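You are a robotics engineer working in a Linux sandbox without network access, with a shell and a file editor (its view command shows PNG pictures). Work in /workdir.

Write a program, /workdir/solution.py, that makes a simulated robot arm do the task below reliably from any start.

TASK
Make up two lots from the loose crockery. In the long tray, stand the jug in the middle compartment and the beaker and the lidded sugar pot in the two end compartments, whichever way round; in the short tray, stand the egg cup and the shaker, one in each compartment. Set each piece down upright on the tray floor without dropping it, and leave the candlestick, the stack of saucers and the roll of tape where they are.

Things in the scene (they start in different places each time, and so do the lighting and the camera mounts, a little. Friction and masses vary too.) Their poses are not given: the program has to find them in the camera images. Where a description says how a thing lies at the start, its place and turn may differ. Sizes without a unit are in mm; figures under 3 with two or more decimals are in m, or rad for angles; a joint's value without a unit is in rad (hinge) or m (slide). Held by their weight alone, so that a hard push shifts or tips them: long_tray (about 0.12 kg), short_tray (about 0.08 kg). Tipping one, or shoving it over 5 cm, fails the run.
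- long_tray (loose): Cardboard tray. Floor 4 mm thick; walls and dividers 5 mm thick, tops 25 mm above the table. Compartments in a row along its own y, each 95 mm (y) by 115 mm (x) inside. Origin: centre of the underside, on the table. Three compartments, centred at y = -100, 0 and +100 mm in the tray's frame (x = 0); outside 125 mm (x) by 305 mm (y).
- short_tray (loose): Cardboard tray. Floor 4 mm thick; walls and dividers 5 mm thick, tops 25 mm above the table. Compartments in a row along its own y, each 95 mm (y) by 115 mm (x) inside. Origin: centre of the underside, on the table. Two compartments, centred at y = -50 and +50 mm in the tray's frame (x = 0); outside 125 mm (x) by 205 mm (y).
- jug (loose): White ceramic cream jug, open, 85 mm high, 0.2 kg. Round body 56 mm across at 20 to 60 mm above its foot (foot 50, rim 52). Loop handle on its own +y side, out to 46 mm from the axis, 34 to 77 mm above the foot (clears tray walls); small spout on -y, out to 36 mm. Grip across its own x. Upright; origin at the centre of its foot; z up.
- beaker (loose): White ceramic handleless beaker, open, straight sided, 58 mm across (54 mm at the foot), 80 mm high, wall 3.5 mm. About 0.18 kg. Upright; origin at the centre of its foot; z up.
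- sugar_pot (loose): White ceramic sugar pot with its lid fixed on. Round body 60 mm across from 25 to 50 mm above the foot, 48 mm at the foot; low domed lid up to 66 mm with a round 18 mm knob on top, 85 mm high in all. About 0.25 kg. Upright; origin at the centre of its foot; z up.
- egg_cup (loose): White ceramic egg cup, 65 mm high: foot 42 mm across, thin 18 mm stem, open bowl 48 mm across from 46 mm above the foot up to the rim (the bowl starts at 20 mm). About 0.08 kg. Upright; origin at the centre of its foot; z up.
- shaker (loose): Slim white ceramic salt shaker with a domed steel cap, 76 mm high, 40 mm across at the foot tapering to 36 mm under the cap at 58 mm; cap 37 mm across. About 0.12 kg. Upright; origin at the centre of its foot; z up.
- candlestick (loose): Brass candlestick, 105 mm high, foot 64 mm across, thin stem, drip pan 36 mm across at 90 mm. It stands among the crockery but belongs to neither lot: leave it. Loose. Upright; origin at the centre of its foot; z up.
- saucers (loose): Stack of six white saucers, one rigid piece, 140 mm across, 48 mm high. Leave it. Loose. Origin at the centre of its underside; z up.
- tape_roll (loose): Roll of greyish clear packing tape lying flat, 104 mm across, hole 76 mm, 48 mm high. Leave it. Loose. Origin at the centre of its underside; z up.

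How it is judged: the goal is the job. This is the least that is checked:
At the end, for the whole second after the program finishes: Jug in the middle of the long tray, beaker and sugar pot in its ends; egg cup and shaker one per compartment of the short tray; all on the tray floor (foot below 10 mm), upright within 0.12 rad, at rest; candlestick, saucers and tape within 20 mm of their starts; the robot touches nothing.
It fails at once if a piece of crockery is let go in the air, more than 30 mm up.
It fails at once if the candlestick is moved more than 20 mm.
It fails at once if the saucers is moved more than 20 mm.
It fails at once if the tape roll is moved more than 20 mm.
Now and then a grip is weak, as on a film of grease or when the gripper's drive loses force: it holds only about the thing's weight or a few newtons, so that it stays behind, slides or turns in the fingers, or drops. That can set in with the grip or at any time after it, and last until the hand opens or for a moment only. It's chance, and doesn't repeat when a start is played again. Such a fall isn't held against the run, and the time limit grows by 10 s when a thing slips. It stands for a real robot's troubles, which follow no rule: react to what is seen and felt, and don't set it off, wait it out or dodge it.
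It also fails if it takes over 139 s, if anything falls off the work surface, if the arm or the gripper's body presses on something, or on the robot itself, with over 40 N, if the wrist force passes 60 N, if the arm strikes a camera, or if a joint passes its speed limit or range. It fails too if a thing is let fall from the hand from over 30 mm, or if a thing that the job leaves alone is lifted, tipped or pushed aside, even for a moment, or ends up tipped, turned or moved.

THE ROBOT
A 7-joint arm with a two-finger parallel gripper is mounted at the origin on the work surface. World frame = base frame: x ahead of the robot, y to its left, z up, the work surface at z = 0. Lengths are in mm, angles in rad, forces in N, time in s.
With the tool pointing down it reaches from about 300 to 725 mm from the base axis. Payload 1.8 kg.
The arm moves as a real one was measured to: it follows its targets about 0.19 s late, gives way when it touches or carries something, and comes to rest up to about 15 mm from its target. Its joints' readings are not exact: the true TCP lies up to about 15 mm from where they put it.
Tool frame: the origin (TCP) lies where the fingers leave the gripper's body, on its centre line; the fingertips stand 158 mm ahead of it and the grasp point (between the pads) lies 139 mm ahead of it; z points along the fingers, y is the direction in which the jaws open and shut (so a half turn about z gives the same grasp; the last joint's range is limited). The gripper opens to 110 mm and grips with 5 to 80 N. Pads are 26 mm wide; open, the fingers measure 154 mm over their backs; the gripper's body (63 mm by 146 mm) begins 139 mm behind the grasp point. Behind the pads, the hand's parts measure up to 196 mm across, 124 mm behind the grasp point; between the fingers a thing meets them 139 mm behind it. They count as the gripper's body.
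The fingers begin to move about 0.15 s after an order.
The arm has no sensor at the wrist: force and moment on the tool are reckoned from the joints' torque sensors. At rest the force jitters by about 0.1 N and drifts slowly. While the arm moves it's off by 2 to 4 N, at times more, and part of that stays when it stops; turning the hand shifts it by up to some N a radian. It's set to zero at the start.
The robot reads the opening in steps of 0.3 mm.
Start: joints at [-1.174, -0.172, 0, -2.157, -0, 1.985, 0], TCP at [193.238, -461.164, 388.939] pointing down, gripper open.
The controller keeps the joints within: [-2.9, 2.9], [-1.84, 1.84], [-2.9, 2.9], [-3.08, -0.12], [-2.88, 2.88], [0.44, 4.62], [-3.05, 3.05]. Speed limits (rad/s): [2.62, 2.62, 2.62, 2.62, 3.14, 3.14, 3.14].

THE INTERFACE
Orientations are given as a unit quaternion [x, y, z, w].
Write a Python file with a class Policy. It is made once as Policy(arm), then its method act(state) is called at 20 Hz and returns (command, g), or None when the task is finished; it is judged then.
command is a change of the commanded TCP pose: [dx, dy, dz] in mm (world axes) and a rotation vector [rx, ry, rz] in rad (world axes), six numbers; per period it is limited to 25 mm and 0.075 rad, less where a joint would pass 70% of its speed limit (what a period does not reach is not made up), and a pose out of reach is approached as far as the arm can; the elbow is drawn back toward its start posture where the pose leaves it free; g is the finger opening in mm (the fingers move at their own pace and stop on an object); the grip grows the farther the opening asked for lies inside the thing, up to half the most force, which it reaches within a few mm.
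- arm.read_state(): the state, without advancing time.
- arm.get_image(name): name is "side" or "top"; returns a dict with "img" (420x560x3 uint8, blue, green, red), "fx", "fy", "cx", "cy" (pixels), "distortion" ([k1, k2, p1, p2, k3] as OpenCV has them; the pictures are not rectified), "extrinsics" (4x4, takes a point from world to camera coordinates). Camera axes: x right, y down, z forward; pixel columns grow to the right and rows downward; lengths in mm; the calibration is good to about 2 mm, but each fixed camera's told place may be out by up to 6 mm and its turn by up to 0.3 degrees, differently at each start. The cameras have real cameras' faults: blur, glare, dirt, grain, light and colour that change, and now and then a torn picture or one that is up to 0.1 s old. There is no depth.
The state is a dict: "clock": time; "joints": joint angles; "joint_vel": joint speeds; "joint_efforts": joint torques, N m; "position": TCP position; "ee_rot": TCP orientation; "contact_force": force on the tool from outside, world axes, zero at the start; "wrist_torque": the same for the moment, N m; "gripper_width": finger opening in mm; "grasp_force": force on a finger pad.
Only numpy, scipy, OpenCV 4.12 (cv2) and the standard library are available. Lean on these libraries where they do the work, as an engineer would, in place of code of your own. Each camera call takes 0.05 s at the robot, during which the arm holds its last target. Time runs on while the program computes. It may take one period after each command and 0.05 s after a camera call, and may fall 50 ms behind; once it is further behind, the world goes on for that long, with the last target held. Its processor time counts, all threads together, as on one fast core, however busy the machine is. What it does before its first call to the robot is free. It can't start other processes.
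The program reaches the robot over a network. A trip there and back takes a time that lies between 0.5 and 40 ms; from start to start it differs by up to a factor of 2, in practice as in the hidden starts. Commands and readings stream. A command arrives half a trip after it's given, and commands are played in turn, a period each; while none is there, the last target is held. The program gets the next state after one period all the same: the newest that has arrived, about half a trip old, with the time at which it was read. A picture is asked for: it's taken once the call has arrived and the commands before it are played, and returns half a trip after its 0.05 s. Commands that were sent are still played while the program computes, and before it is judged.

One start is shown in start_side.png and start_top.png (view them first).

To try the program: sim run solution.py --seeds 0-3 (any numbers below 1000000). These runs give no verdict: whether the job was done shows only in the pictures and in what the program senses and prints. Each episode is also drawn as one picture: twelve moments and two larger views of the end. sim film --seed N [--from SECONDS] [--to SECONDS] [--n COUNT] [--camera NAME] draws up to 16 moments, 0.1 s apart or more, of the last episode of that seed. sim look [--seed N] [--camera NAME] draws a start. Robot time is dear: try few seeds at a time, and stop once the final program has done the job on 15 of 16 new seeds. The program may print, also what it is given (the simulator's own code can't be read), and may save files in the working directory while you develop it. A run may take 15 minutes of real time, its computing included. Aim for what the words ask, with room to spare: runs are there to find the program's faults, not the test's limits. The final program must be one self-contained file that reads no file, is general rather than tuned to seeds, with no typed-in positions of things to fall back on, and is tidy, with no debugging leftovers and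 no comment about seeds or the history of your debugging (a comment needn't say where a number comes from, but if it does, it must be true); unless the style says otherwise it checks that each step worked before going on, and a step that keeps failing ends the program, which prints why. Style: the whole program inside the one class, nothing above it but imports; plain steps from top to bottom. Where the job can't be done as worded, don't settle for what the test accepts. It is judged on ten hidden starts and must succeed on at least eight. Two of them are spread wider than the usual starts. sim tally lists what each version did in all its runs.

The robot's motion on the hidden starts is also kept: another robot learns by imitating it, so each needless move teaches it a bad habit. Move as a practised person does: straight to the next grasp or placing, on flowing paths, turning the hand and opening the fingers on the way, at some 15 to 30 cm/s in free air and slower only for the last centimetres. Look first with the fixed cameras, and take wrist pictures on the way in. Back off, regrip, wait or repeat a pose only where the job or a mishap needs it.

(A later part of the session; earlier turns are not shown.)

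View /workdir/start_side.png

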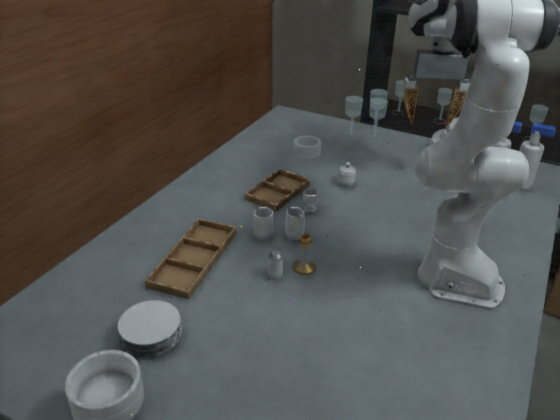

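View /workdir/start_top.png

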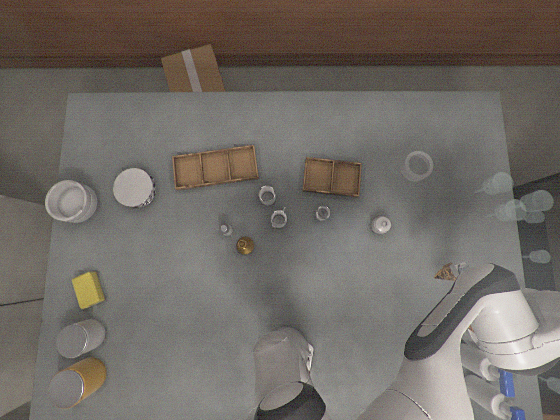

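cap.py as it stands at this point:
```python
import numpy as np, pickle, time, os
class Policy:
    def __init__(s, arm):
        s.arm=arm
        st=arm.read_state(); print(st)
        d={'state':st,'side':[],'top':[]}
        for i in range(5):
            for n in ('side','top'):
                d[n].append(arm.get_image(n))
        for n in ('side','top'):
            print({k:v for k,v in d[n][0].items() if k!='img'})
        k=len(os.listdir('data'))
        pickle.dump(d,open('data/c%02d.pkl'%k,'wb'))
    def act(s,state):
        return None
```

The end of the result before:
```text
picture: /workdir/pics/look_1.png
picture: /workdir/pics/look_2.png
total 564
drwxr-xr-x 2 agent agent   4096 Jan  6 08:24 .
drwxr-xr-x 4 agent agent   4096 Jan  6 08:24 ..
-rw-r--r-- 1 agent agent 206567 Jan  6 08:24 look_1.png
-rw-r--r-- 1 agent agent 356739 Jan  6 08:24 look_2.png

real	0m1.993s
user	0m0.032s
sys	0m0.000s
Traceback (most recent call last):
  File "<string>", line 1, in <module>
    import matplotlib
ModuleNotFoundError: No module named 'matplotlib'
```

```bash
cd /workdir; sed -i 's/print(st)/pass/; s/print({k.*/pass/' cap.py; sim run cap.py --seeds 2-11 | grep -c ran; cat > v.py <<'E'
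import pickle,cv2,numpy as np,glob
fs=sorted(glob.glob('data/c*.pkl'))
for n in ('side','top'):
    ims=[pickle.load(open(f,'rb'))[n][0]['img'] for f in fs[:12]]
    cv2.imwrite(f'pics/all_{n}.png',np.vstack([np.hstack(ims[i*3:i*3+3]) for i in range(4)]))
d=pickle.load(open(fs[0],'rb'))
a=np.mean([x['img'] for x in d['side']],0)[120:320,120:400]
b=np.mean([x['img'] for x in d['top']],0)[120:280,150:430]
cv2.imwrite('pics/z.png',cv2.resize(np.clip(np.vstack([a,b])*1.4,0,255).astype(np.uint8),None,fx=4,fy=4,interpolation=cv2.INTER_CUBIC))
E
python3 v.py
```

View /workdir/pics/all_side.png

View /workdir/pics/all_top.png

View /workdir/pics/z.png

```text
10
```

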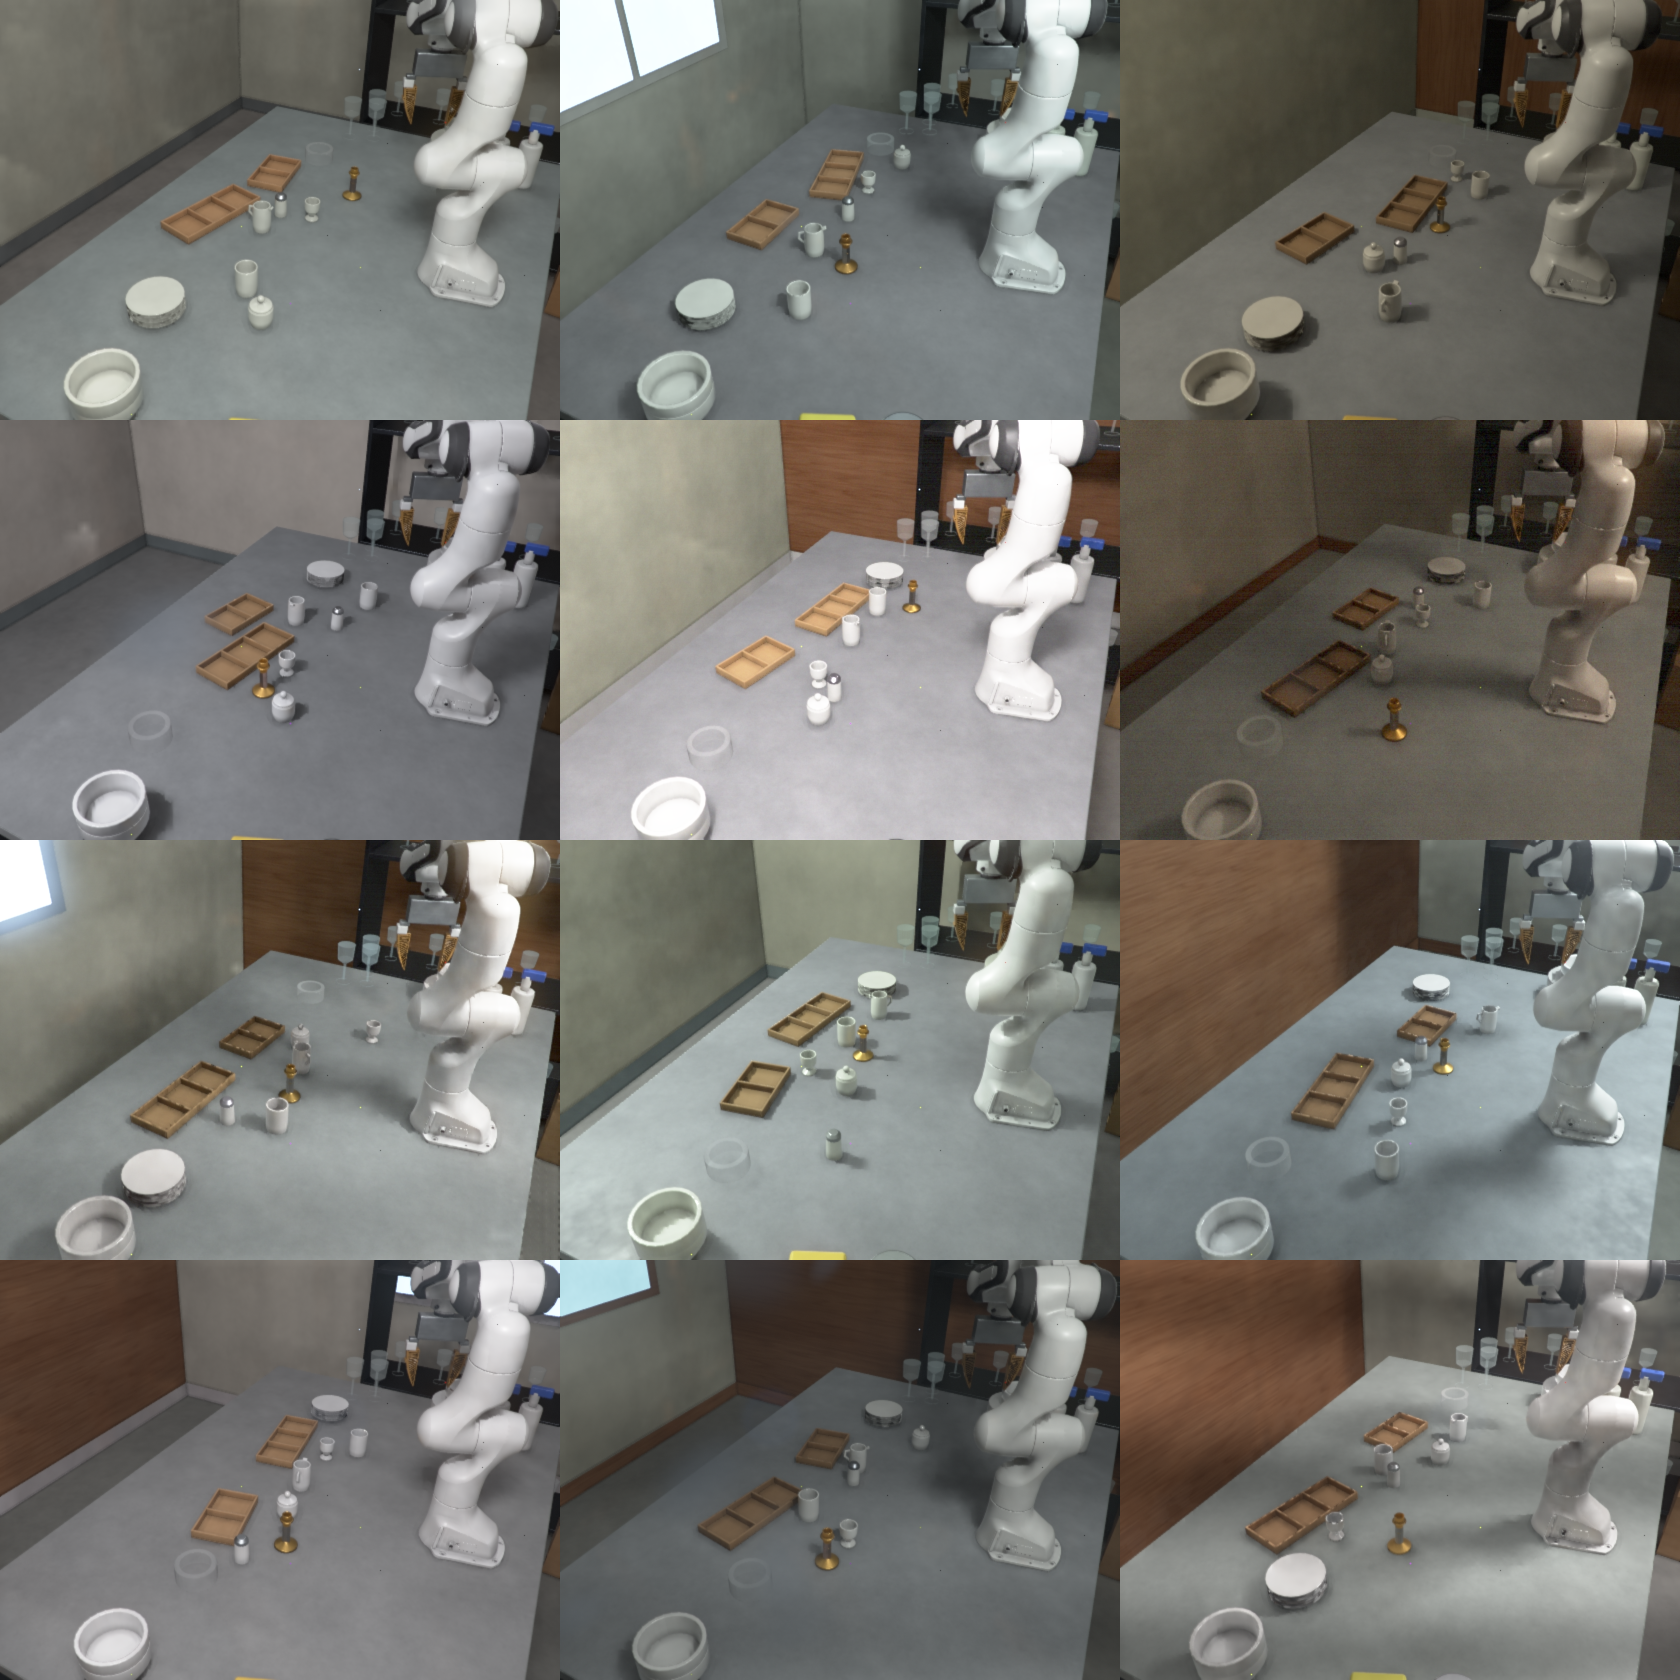

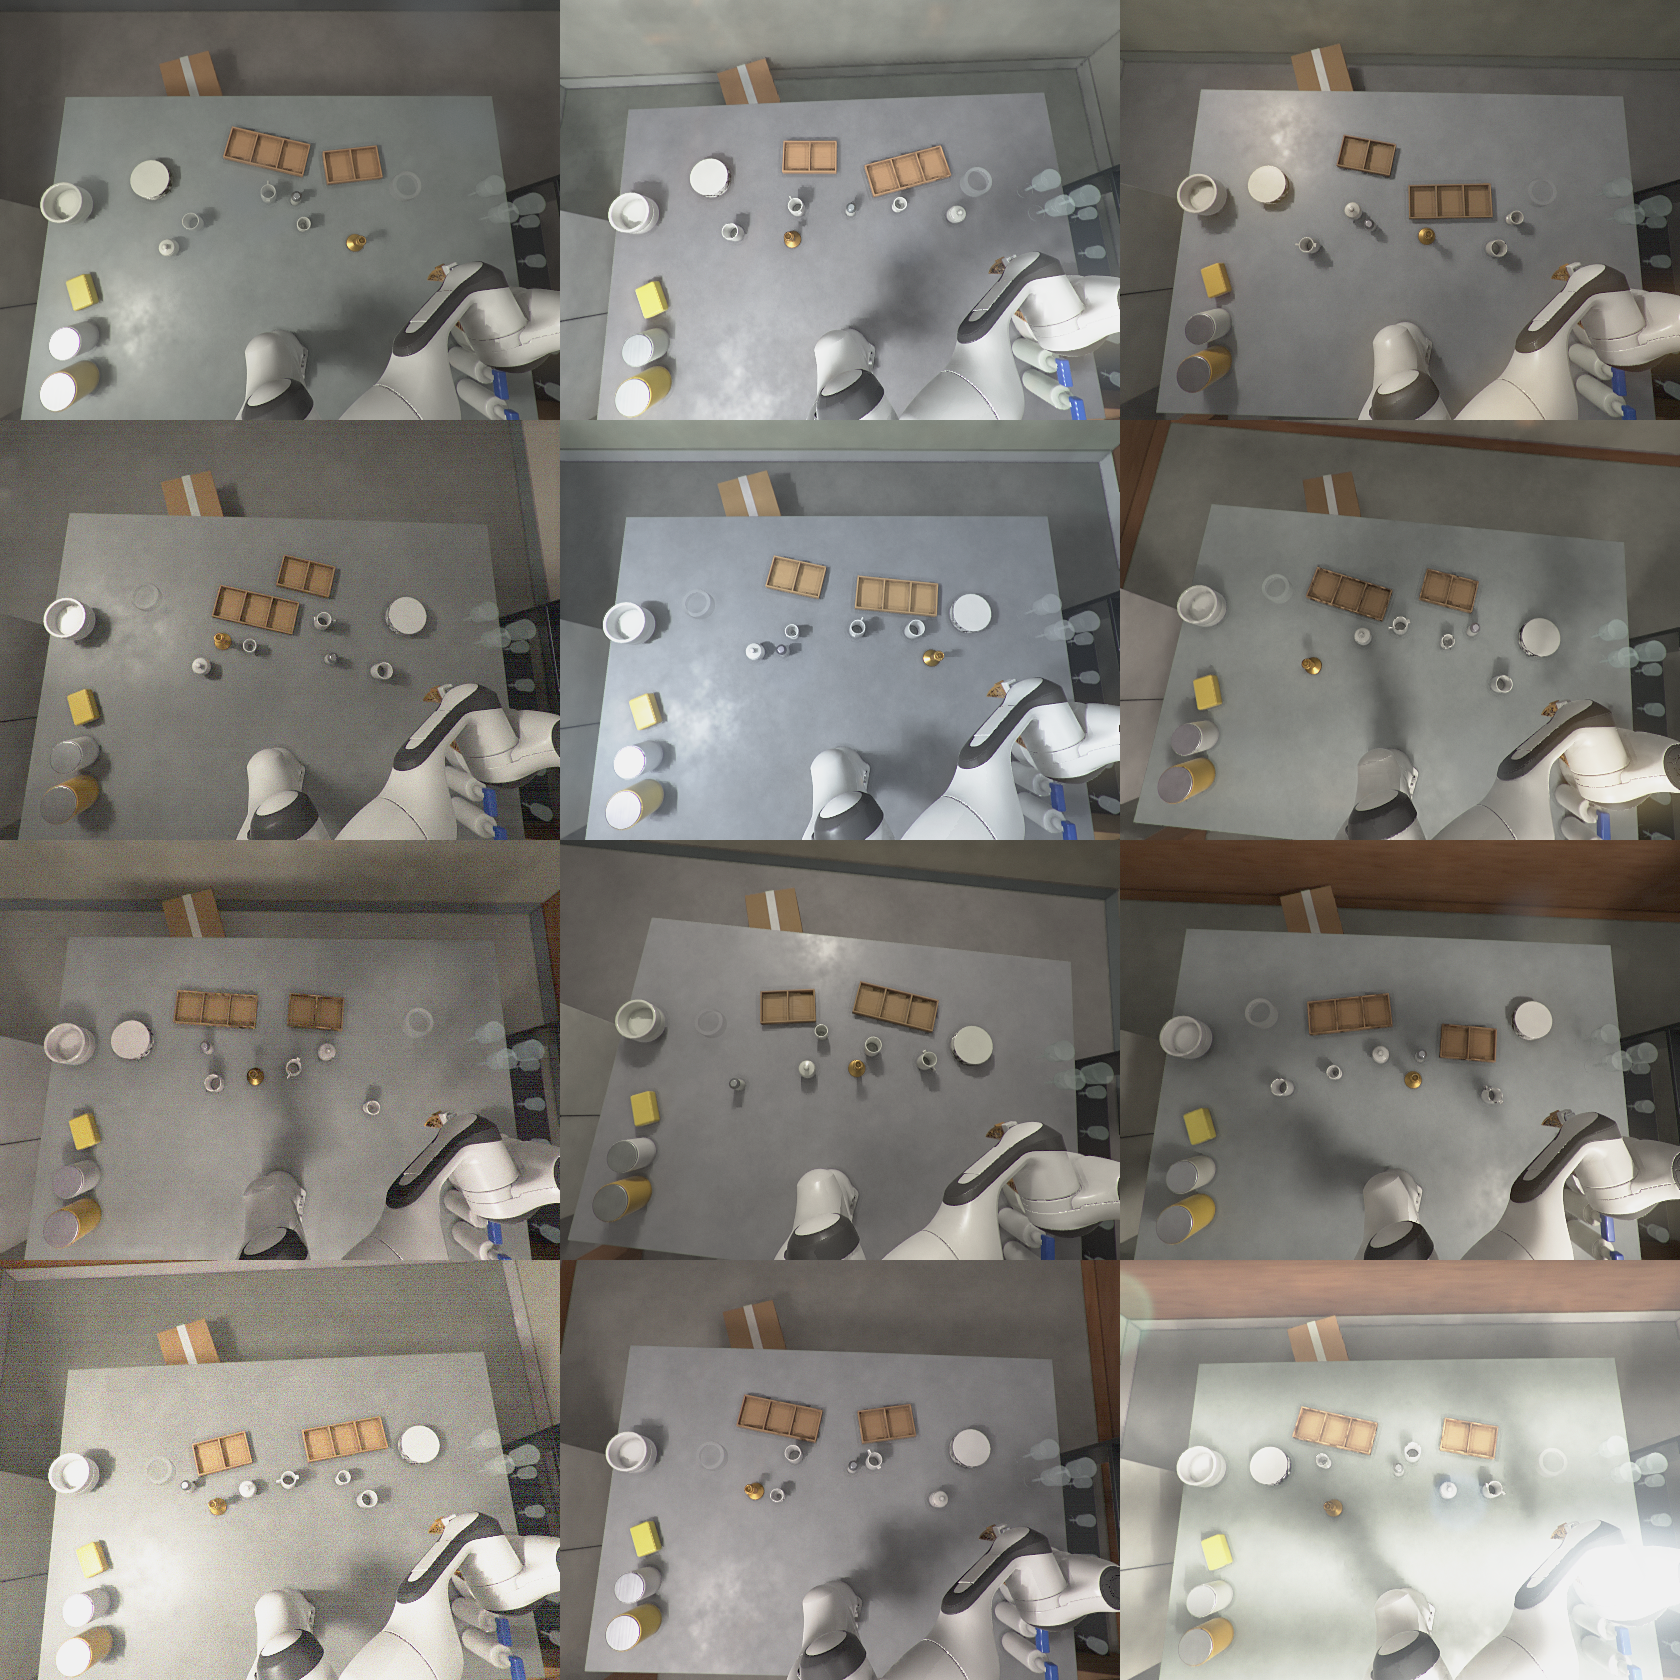

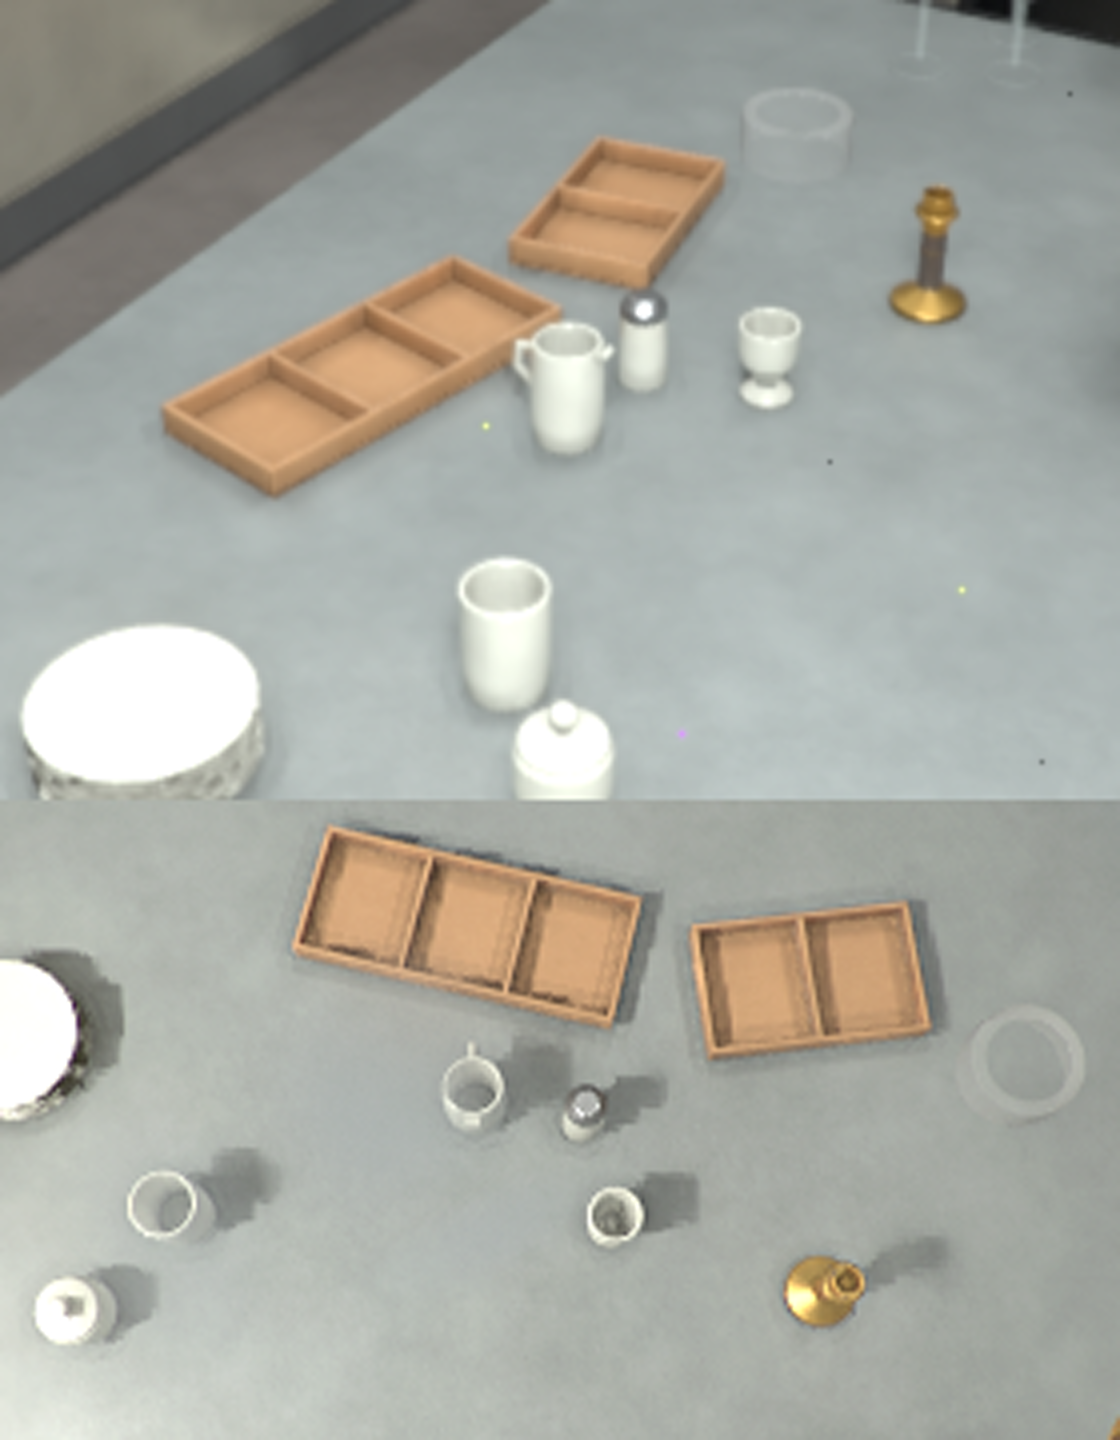

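```bash
cd /workdir; mkdir -p hand; cat > exp1.py <<'E'
import numpy as np, pickle, os
from scipy.spatial.transform import Rotation as R
class Policy:
    def __init__(s, arm):
        s.arm=arm; s.log=[]; s.pics=[]
        s.st=arm.read_state()
        s.p=s.st['position'].copy(); s.r=R.from_quat(s.st['ee_rot']); s.g=110
        s.gen=s.run()
    def snap(s,tag):
        d={'tag':tag,'st0':s.arm.read_state()}
        for n in ('side','top'):
            d[n]=s.arm.get_image(n); d[n+'_st']=s.arm.read_state()
        s.pics.append(d)
    def go(s,p,yaw,g):
        p=np.array(p,float); r=R.from_euler('z',yaw)*R.from_euler('x',np.pi)
        p0=s.p.copy(); rv=(r*s.r.inv()).as_rotvec()
        n=int(max(np.linalg.norm(p-p0)/200,np.linalg.norm(rv)/0.7,0.6)*20)+1
        u=np.linspace(0,1,n+1); u=3*u**2-2*u**3
        s.g=g
        for du in np.diff(u):
            s.p=s.p+(p-p0)*du; s.r=R.from_rotvec(rv*du)*s.r
            yield np.r_[(p-p0)*du,rv*du],g
        for i in range(16): yield np.zeros(6),g
    def run(s):
        s.snap('start')
        for p,yaw,g in [((380,-300,320),-0.8,110),((450,-200,300),0,90),((450,0,300),0,90),((450,0,300),1.2,90),((430,280,300),1.2,60),((430,280,300),0,90),((600,150,300),0,60),((600,-150,300),-1.2,20)]:
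            yield from s.go(p,yaw,g); s.snap('pose')
        pickle.dump((s.log,s.pics),open('hand/h%02d.pkl'%len(os.listdir('hand')),'wb'))
    def act(s,state):
        s.log.append((state,s.p.copy(),s.r.as_quat(),s.g))
        return next(s.gen,None)
E
sim run exp1.py --seeds 0-1; cat > v2.py <<'E'
import pickle,cv2,numpy as np
from scipy.spatial.transform import Rotation as R
np.set_printoptions(precision=2,suppress=True,linewidth=200)
log,pics=pickle.load(open('hand/h00.pkl','rb'))
for n in ('side','top'):
    ims=[p[n]['img'] for p in pics]
    cv2.imwrite(f'pics/hand_{n}.png',np.vstack([np.hstack(ims[i*3:i*3+3]) for i in range(3)]))
for st,p,q,g in log[::3]:
    print('%.2f'%st['clock'],p,st['position']-p,(R.from_quat(st['ee_rot'])*R.from_quat(q).inv()).as_rotvec()*100,st['contact_force'],g,round(st['gripper_width'],1))
E
python3 v2.py
```

View /workdir/pics/hand_side.png

View /workdir/pics/hand_top.png

```text
seed 0: ran (19.92 s)
  peaks (forces smoothed over 0.04 s; joint_speed as a share of its limit): {'wrist_N': 1.75, 'joint_speed': 0.32}
seed 1: ran (19.92 s)
  peaks (forces smoothed over 0.04 s; joint_speed as a share of its limit): {'wrist_N': 1.74, 'joint_speed': 0.32}
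seed 0 drawn, picture: /workdir/pics/film_14_0.png
seed 1 drawn, picture: /workdir/pics/film_14_1.png
2 run
0.00 [ 193.33 -461.37  388.31] [0. 0. 0.] [0. 0. 0.] [0. 0. 0.] 110 110.4
0.26 [ 200.21 -455.42  385.8 ] [-6.85 -5.94  2.52] [ 0.    0.   -1.37] [-0.32  0.03 -0.02] 110 110.4
0.41 [ 218.56 -439.56  379.08] [-21.81 -19.57   7.95] [ 0.21  0.22 -4.26] [-1.89 -0.69  0.92] 110 109.9
0.56 [ 244.94 -416.75  369.42] [-33.19 -31.95  11.25] [ 1.09  1.06 -5.97] [-1.7  -1.32  0.96] 110 109.9
0.71 [ 275.91 -389.98  358.09] [-36.98 -39.77  12.01] [ 1.41  1.82 -6.32] [-1.44 -0.97 -0.73] 110 109.9
0.86 [ 308.03 -362.21  346.34] [-35.7  -40.94  11.89] [ 1.45  2.1  -6.37] [-0.72  0.2   0.36] 110 109.9
1.01 [ 337.86 -336.43  335.42] [-31.98 -36.89  11.21] [ 1.23  2.19 -5.8 ] [-0.27  0.29  0.5 ] 110 109.9
1.16 [ 361.94 -315.61  326.61] [-26.84 -28.4   10.2 ] [ 0.75  2.13 -4.53] [ 1.45  0.86 -0.13] 110 109.9
1.31 [ 376.86 -302.72  321.15] [-19.04 -16.58   8.64] [ 0.15  2.   -2.47] [1.05 2.55 1.53] 110 109.9
1.46 [ 380. -300.  320.] [-6.98 -3.54  4.47] [-0.09  1.89  0.22] [0.9  1.89 0.65] 110 109.9
1.61 [ 380. -300.  320.] [-1.35  1.5   1.45] [0.02 1.83 1.43] [1.51 1.54 0.89] 110 109.9
1.76 [ 380. -300.  320.] [-1.57  0.75  0.7 ] [0.11 1.79 1.28] [1.25 1.4  1.19] 110 109.9
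1.91 [ 380. -300.  320.] [-2.41 -0.36  0.86] [0.21 1.66 0.99] [1.33 1.66 0.98] 110 109.9
2.06 [ 380. -300.  320.] [-2.45 -0.42  1.01] [0.3  1.54 0.97] [1.23 1.76 0.87] 110 109.9
2.21 [ 380. -300.  320.] [-2.19 -0.1   1.15] [0.4  1.43 1.05] [1.1  1.41 0.45] 110 109.9
2.47 [ 383.26 -295.34  319.07] [-5.19 -4.43  2.22] [ 0.49  1.31 -2.59] [0.58 1.23 0.26] 90 109.9
2.62 [ 391.81 -283.13  316.63] [-11.   -13.32   4.4 ] [  0.48   1.3  -10.89] [ 0.22  0.78 -0.05] 90 91.4
2.77 [ 403.77 -266.05  313.21] [-14.86 -20.01   6.25] [  0.42   1.28 -17.17] [-0.11  1.1  -0.28] 90 90.0
2.92 [ 417.28 -246.74  309.35] [-16.86 -23.16   7.02] [  0.39   1.27 -20.55] [-0.11  1.27 -0.56] 90 90.0
3.07 [ 430.48 -227.88  305.58] [-16.93 -22.82   6.99] [  0.35   1.26 -21.13] [0.94 2.77 1.14] 90 90.0
3.22 [ 441.51 -212.12  302.42] [-14.72 -18.77   6.23] [  0.33   1.21 -18.91] [1.91 3.27 0.57] 90 90.0
3.37 [ 448.5  -202.14  300.43] [-10.84 -11.28   4.3 ] [  0.38   1.16 -13.95] [0.76 4.69 0.36] 90 90.0
3.52 [ 450. -200.  300.] [-5.34 -1.42  1.57] [ 0.51  1.13 -6.72] [ 2.21  5.5  -0.15] 90 90.0
3.67 [ 450. -200.  300.] [-2.67  3.33  0.03] [ 0.6   1.14 -3.05] [ 2.34  5.12 -0.47] 90 90.0
3.82 [ 450. -200.  300.] [-2.58  3.3  -0.09] [ 0.64  1.1  -2.14] [ 2.28  5.53 -1.24] 90 90.0
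3.97 [ 450. -200.  300.] [-2.99  2.34 -0.01] [ 0.72  1.05 -1.98] [ 2.32  5.88 -0.83] 90 90.0
4.12 [ 450. -200.  300.] [-3.07  2.16  0.07] [ 0.8   0.99 -1.95] [ 2.12  6.09 -1.  ] 90 90.0
4.27 [ 450. -200.  300.] [-2.95  2.42  0.15] [ 0.87  0.95 -1.9 ] [ 1.94  5.92 -1.11] 90 90.0
4.53 [ 450.   -187.85  300.  ] [-2.76 -9.31  0.22] [ 0.96  0.89 -1.81] [ 1.61  5.47 -1.49] 90 90.0
4.67 [ 450.  -156.8  300. ] [ -0.63 -34.93  -0.03] [ 0.99  0.95 -0.66] [ 0.92  3.62 -0.38] 90 90.0
4.83 [ 450.   -114.95  300.  ] [  3.79 -55.92  -2.75] [1.04 1.65 0.63] [2.19 3.06 0.58] 90 90.0
4.97 [450.  -70.4 300. ] [  7.99 -60.58  -4.84] [0.75 2.45 1.47] [ 2.39  2.14 -0.55] 90 90.0
5.12 [450.   -31.25 300.  ] [  9.66 -50.81  -4.3 ] [0.46 2.58 2.07] [2.98 4.93 1.05] 90 90.0
5.28 [450.   -5.6 300. ] [  8.1  -32.43  -2.77] [-0.02  2.38  2.39] [2.73 5.93 0.05] 90 90.0
5.42 [450.   0. 300.] [ 5.33 -8.49 -1.7 ] [-0.5   2.18  2.45] [1.81 5.2  0.72] 90 90.0
5.58 [450.   0. 300.] [ 3.46  1.61 -1.4 ] [-0.76  2.12  2.26] [1.9  4.39 0.62] 90 90.0
5.72 [450.   0. 300.] [ 3.    0.26 -1.64] [-0.61  2.11  1.75] [1.65 4.61 0.73] 90 90.0
5.88 [450.   0. 300.] [ 2.8  -2.1  -1.57] [-0.3   2.06  1.2 ] [1.42 4.67 0.64] 90 90.0
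6.03 [450.   0. 300.] [ 2.7  -2.22 -1.38] [-0.02  2.01  1.16] [1.21 4.71 0.49] 90 90.0
6.17 [450.   0. 300.] [ 2.6  -1.48 -1.25] [0.24 1.96 1.18] [0.99 4.45 0.45] 90 90.0
6.42 [450.   0. 300.] [ 2.46 -0.81 -1.13] [ 0.54  1.92 -1.34] [0.63 4.41 0.46] 90 90.0
6.58 [450.   0. 300.] [ 2.39  0.1  -1.03] [ 0.69  1.91 -7.77] [1.05 4.36 0.2 ] 90 90.0
6.72 [450.   0. 300.] [ 2.31  1.63 -0.85] [  0.84   1.9  -13.41] [1.41 4.31 0.48] 90 90.0
6.88 [450.   0. 300.] [ 2.16  1.89 -0.68] [  0.84   1.89 -17.45] [1.82 5.32 0.11] 90 90.0
7.03 [450.   0. 300.] [ 2.01  1.55 -0.5 ] [  0.82   1.88 -20.19] [2.82 5.38 0.46] 90 90.0
7.17 [450.   0. 300.] [ 1.87  1.32 -0.34] [  0.8    1.86 -21.7 ] [ 1.19  5.55 -0.32] 90 90.0
7.33 [450.   0. 300.] [ 1.75  1.29 -0.2 ] [  0.81   1.85 -21.99] [0.33 5.9  0.31] 90 90.0
7.47 [450.   0. 300.] [ 1.65  1.3  -0.09] [  0.82   1.84 -21.09] [-0.71  6.42 -0.33] 90 90.0
7.62 [450.   0. 300.] [ 1.56  1.29 -0.02] [  0.85   1.83 -18.99] [-0.06  7.09 -0.52] 90 90.0
7.78 [450.   0. 300.] [1.5  1.28 0.03] [  0.9    1.81 -15.71] [0.48 7.22 0.81] 90 90.0
7.92 [450.   0. 300.] [1.46 1.29 0.05] [  0.96   1.79 -11.23] [-0.46  6.69  0.11] 90 90.0
8.07 [450.  -0. 300.] [1.42 1.32 0.05] [ 1.03  1.77 -5.86] [-0.07  7.04  0.92] 90 90.0
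8.22 [450.  -0. 300.] [1.41 1.36 0.05] [ 1.05  1.76 -3.22] [-0.11  7.07  1.01] 90 90.0
8.38 [450.  -0. 300.] [1.4  1.45 0.05] [ 1.04  1.75 -2.47] [-0.4   6.88  1.13] 90 90.0
8.53 [450.  -0. 300.] [1.4  1.5  0.05] [ 1.03  1.75 -2.26] [-0.39  7.01  1.01] 90 90.0
8.68 [450.  -0. 300.] [1.39 1.51 0.05] [ 1.03  1.75 -2.2 ] [-0.46  6.96  1.13] 90 90.0
8.82 [450.  -0. 300.] [1.4  1.49 0.05] [ 1.03  1.75 -2.18] [-0.54  6.96  1.17] 90 90.0
9.08 [449.4    8.37 300.  ] [ 1.99 -6.73  0.05] [ 1.03  1.75 -2.13] [-0.38  6.59  1.15] 60 90.0
9.23 [447.79  31.   300.  ] [  3.44 -25.4   -0.11] [ 1.02  1.8  -1.26] [-0.52  5.66  1.51] 60 62.8
9.38 [445.42  64.16 300.  ] [  5.16 -43.11  -0.4 ] [0.68 1.87 0.19] [-1.65  5.39  0.49] 60 60.1
9.53 [442.56 104.15 300.  ] [  5.75 -52.46  -0.52] [-0.2   1.76  1.04] [-1.21  6.26  0.46] 60 60.1
9.68 [439.48 147.24 300.  ] [  3.24 -55.46  -0.63] [-0.99  1.25  1.62] [-0.1   6.74  0.6 ] 60 60.1
9.83 [436.45 189.71 300.  ] [ -1.22 -55.25  -0.24] [-1.4   0.63  1.9 ] [-2.4   6.34  0.11] 60 60.1
9.98 [433.73 227.83 300.  ] [ -4.03 -51.76   0.91] [-1.61  0.02  2.  ] [-2.3   6.34 -1.25] 60 60.1
10.13 [431.58 257.9  300.  ] [ -5.54 -43.35   1.56] [-1.25 -0.33  1.89] [-0.87  6.64  0.81] 60 60.1
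10.28 [430.27 276.19 300.  ] [ -6.53 -29.46   1.24] [-0.47 -0.29  1.64] [-1.15  6.96  0.01] 60 60.1
10.43 [430. 280. 300.] [ -6.92 -11.41   0.19] [0.31 0.02 1.38] [-1.19  7.71  0.86] 60 60.1
10.58 [430. 280. 300.] [-6.   -2.43 -1.2 ] [0.72 0.37 1.2 ] [-0.92  8.16  0.54] 60 60.1
10.73 [430. 280. 300.] [-4.42 -2.01 -1.94] [0.86 0.56 0.93] [-0.89  7.63  0.53] 60 60.1
10.88 [430. 280. 300.] [-3.37 -3.17 -1.83] [0.95 0.59 0.62] [-0.46  8.07  0.57] 60 60.1
11.03 [430. 280. 300.] [-3.25 -3.25 -1.67] [1.03 0.6  0.59] [-0.62  8.4   0.35] 60 60.1
11.18 [430. 280. 300.] [-3.46 -2.92 -1.59] [1.1  0.62 0.66] [-0.48  8.14  0.18] 60 60.1
11.44 [430. 280. 300.] [-3.58 -2.72 -1.49] [1.19 0.64 3.08] [-0.39  7.62  0.11] 90 60.1
11.59 [430. 280. 300.] [-3.5  -2.83 -1.43] [1.25 0.62 7.82] [-0.25  7.7   0.1 ] 90 87.3
11.74 [430. 280. 300.] [-3.48 -2.86 -1.38] [ 1.32  0.61 12.44] [-0.16  7.45 -0.66] 90 89.8
11.89 [430. 280. 300.] [-3.53 -2.78 -1.33] [ 1.36  0.59 16.17] [-0.14  6.63 -0.72] 90 90.0
12.04 [430. 280. 300.] [-3.57 -2.71 -1.29] [ 1.37  0.57 18.8 ] [ 0.2   5.91 -0.21] 90 90.0
12.19 [430. 280. 300.] [-3.59 -2.68 -1.26] [ 1.34  0.54 20.26] [ 0.48  6.56 -0.33] 90 90.0
12.34 [430. 280. 300.] [-3.6  -2.67 -1.24] [ 1.31  0.52 20.55] [0.64 5.99 0.45] 90 90.0
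12.49 [430. 280. 300.] [-3.61 -2.66 -1.26] [ 1.27  0.51 19.64] [0.45 6.27 1.22] 90 90.0
12.64 [430. 280. 300.] [-3.62 -2.65 -1.29] [ 1.23  0.51 17.54] [0.47 6.88 1.61] 90 90.0
12.79 [430. 280. 300.] [-3.63 -2.64 -1.32] [ 1.2   0.53 14.25] [0.   5.95 0.82] 90 90.0
12.94 [430. 280. 300.] [-3.65 -2.62 -1.35] [1.16 0.55 9.77] [1.38 5.75 0.4 ] 90 90.0
13.09 [430. 280. 300.] [-3.66 -2.6  -1.37] [1.13 0.58 4.39] [1.79 5.02 0.29] 90 90.0
13.24 [430. 280. 300.] [-3.66 -2.6  -1.38] [1.13 0.6  1.76] [1.4 4.5 0.6] 90 90.0
13.39 [430. 280. 300.] [-3.63 -2.66 -1.4 ] [1.15 0.62 1.01] [1.59 4.65 0.72] 90 90.0
13.54 [430. 280. 300.] [-3.59 -2.72 -1.4 ] [1.17 0.63 0.8 ] [1.71 4.77 0.86] 90 90.0
13.69 [430. 280. 300.] [-3.59 -2.72 -1.41] [1.17 0.64 0.74] [1.71 4.77 0.83] 90 90.0
13.84 [430. 280. 300.] [-3.6  -2.7  -1.41] [1.18 0.64 0.73] [1.69 4.74 0.6 ] 90 90.0
14.10 [438.62 273.41 300.  ] [-12.11   3.74  -1.42] [1.17 0.65 0.7 ] [1.21 5.23 0.68] 60 90.0
14.25 [461.04 256.27 300.  ] [-30.07  16.94  -1.04] [ 1.06  0.41 -0.11] [0.4  6.48 0.87] 60 62.8
14.40 [492.07 232.53 300.  ] [-45.27  28.33   0.15] [ 1.08 -0.21 -1.29] [-1.48  6.48  0.  ] 60 60.1
14.55 [526.56 206.16 300.  ] [-51.75  32.57   1.23] [ 1.46 -0.98 -1.8 ] [ 0.21  6.81 -0.5 ] 60 60.1
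14.70 [559.32 181.11 300.  ] [-50.38  29.19   1.57] [ 1.52 -1.45 -2.13] [1.4  5.87 0.19] 60 60.1
14.85 [585.18 161.33 300.  ] [-42.62  21.03   1.31] [ 1.1  -1.7  -2.23] [1.37 6.36 0.15] 60 60.1
15.00 [598.98 150.78 300.  ] [-28.2    9.51   0.36] [ 0.49 -1.77 -2.15] [1.82 3.83 0.09] 60 60.1
15.15 [600. 150. 300.] [-10.61  -2.13  -1.4 ] [ 0.03 -1.63 -2.02] [1.02 2.98 0.79] 60 60.1
15.30 [600. 150. 300.] [-3.71 -3.71 -3.18] [-0.17 -1.36 -1.85] [ 0.65  4.6  -0.45] 60 60.1
15.45 [600. 150. 300.] [-2.65 -2.37 -3.35] [-0.2  -1.18 -1.68] [ 1.15  3.73 -0.22] 60 60.1
15.60 [600. 150. 300.] [-2.61 -1.64 -2.71] [-0.18 -1.14 -1.57] [ 1.11  3.39 -0.73] 60 60.1
15.75 [600. 150. 300.] [-2.64 -1.22 -2.51] [-0.17 -1.14 -1.5 ] [ 0.88  3.52 -0.86] 60 60.1
16.01 [600.   149.28 300.  ] [-2.82  0.15 -2.53] [-0.15 -1.12 -1.11] [ 0.78  3.29 -0.85] 20 60.1
16.16 [600.   139.14 300.  ] [-2.73  9.88 -2.53] [-0.17 -1.11  2.88] [ 0.66  4.   -0.96] 20 50.9
16.31 [600.  118.8 300. ] [-1.31 23.99 -2.57] [-0.23 -1.05  9.43] [ 0.7   6.81 -0.73] 20 21.8
16.46 [600.    90.52 300.  ] [ 2.33 35.05 -2.61] [-0.49 -0.97 14.48] [1.46 6.59 0.03] 20 20.1
16.61 [600.    56.58 300.  ] [ 6.72 40.93 -3.49] [-1.08 -0.76 17.99] [1.56 6.73 0.63] 20 20.1
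16.76 [600.    19.24 300.  ] [ 9.09 43.   -5.27] [-1.75 -0.21 20.24] [ 2.39  5.1  -0.23] 20 20.1
16.91 [600.   -19.24 300.  ] [ 9.24 42.8  -5.72] [-2.06  0.21 21.24] [ 2.23  4.11 -1.1 ] 20 20.1
17.06 [600.   -56.58 300.  ] [ 8.24 40.55 -5.04] [-2.13  0.35 21.05] [1.96 3.6  0.35] 20 20.1
17.21 [600.   -90.52 300.  ] [ 6.05 36.11 -4.37] [-2.1   0.35 19.7 ] [ 1.4   4.82 -0.23] 20 20.1
17.36 [ 600.  -118.8  300. ] [ 1.98 29.69 -3.79] [-1.96  0.3  17.19] [ 2.66  2.41 -1.29] 20 20.1
17.51 [ 600.   -139.14  300.  ] [-2.74 21.36 -3.12] [-1.75  0.16 13.51] [ 1.27  1.33 -0.7 ] 20 20.1
17.66 [ 600.   -149.28  300.  ] [-5.51 10.56 -1.74] [-1.65 -0.24  8.69] [-0.17  1.88 -0.48] 20 20.1
17.81 [ 600. -150.  300.] [-5.88 -0.63 -1.24] [-1.71 -0.52  3.87] [0.11 2.86 0.76] 20 20.1
17.96 [ 600. -150.  300.] [-5.26 -3.4  -1.76] [-1.74 -0.53  2.18] [0.02 3.05 0.39] 20 20.1
18.11 [ 600. -150.  300.] [-4.25 -1.27 -2.28] [-1.5  -0.56  1.78] [0.07 1.7  0.71] 20 20.1
18.26 [ 600. -150.  300.] [-3.68  0.28 -2.42] [-1.22 -0.62  1.65] [0.24 0.43 0.87] 20 20.1
18.41 [ 600. -150.  300.] [-3.49  0.34 -2.48] [-0.96 -0.7   1.52] [-0.12  0.12  1.06] 20 20.1
```

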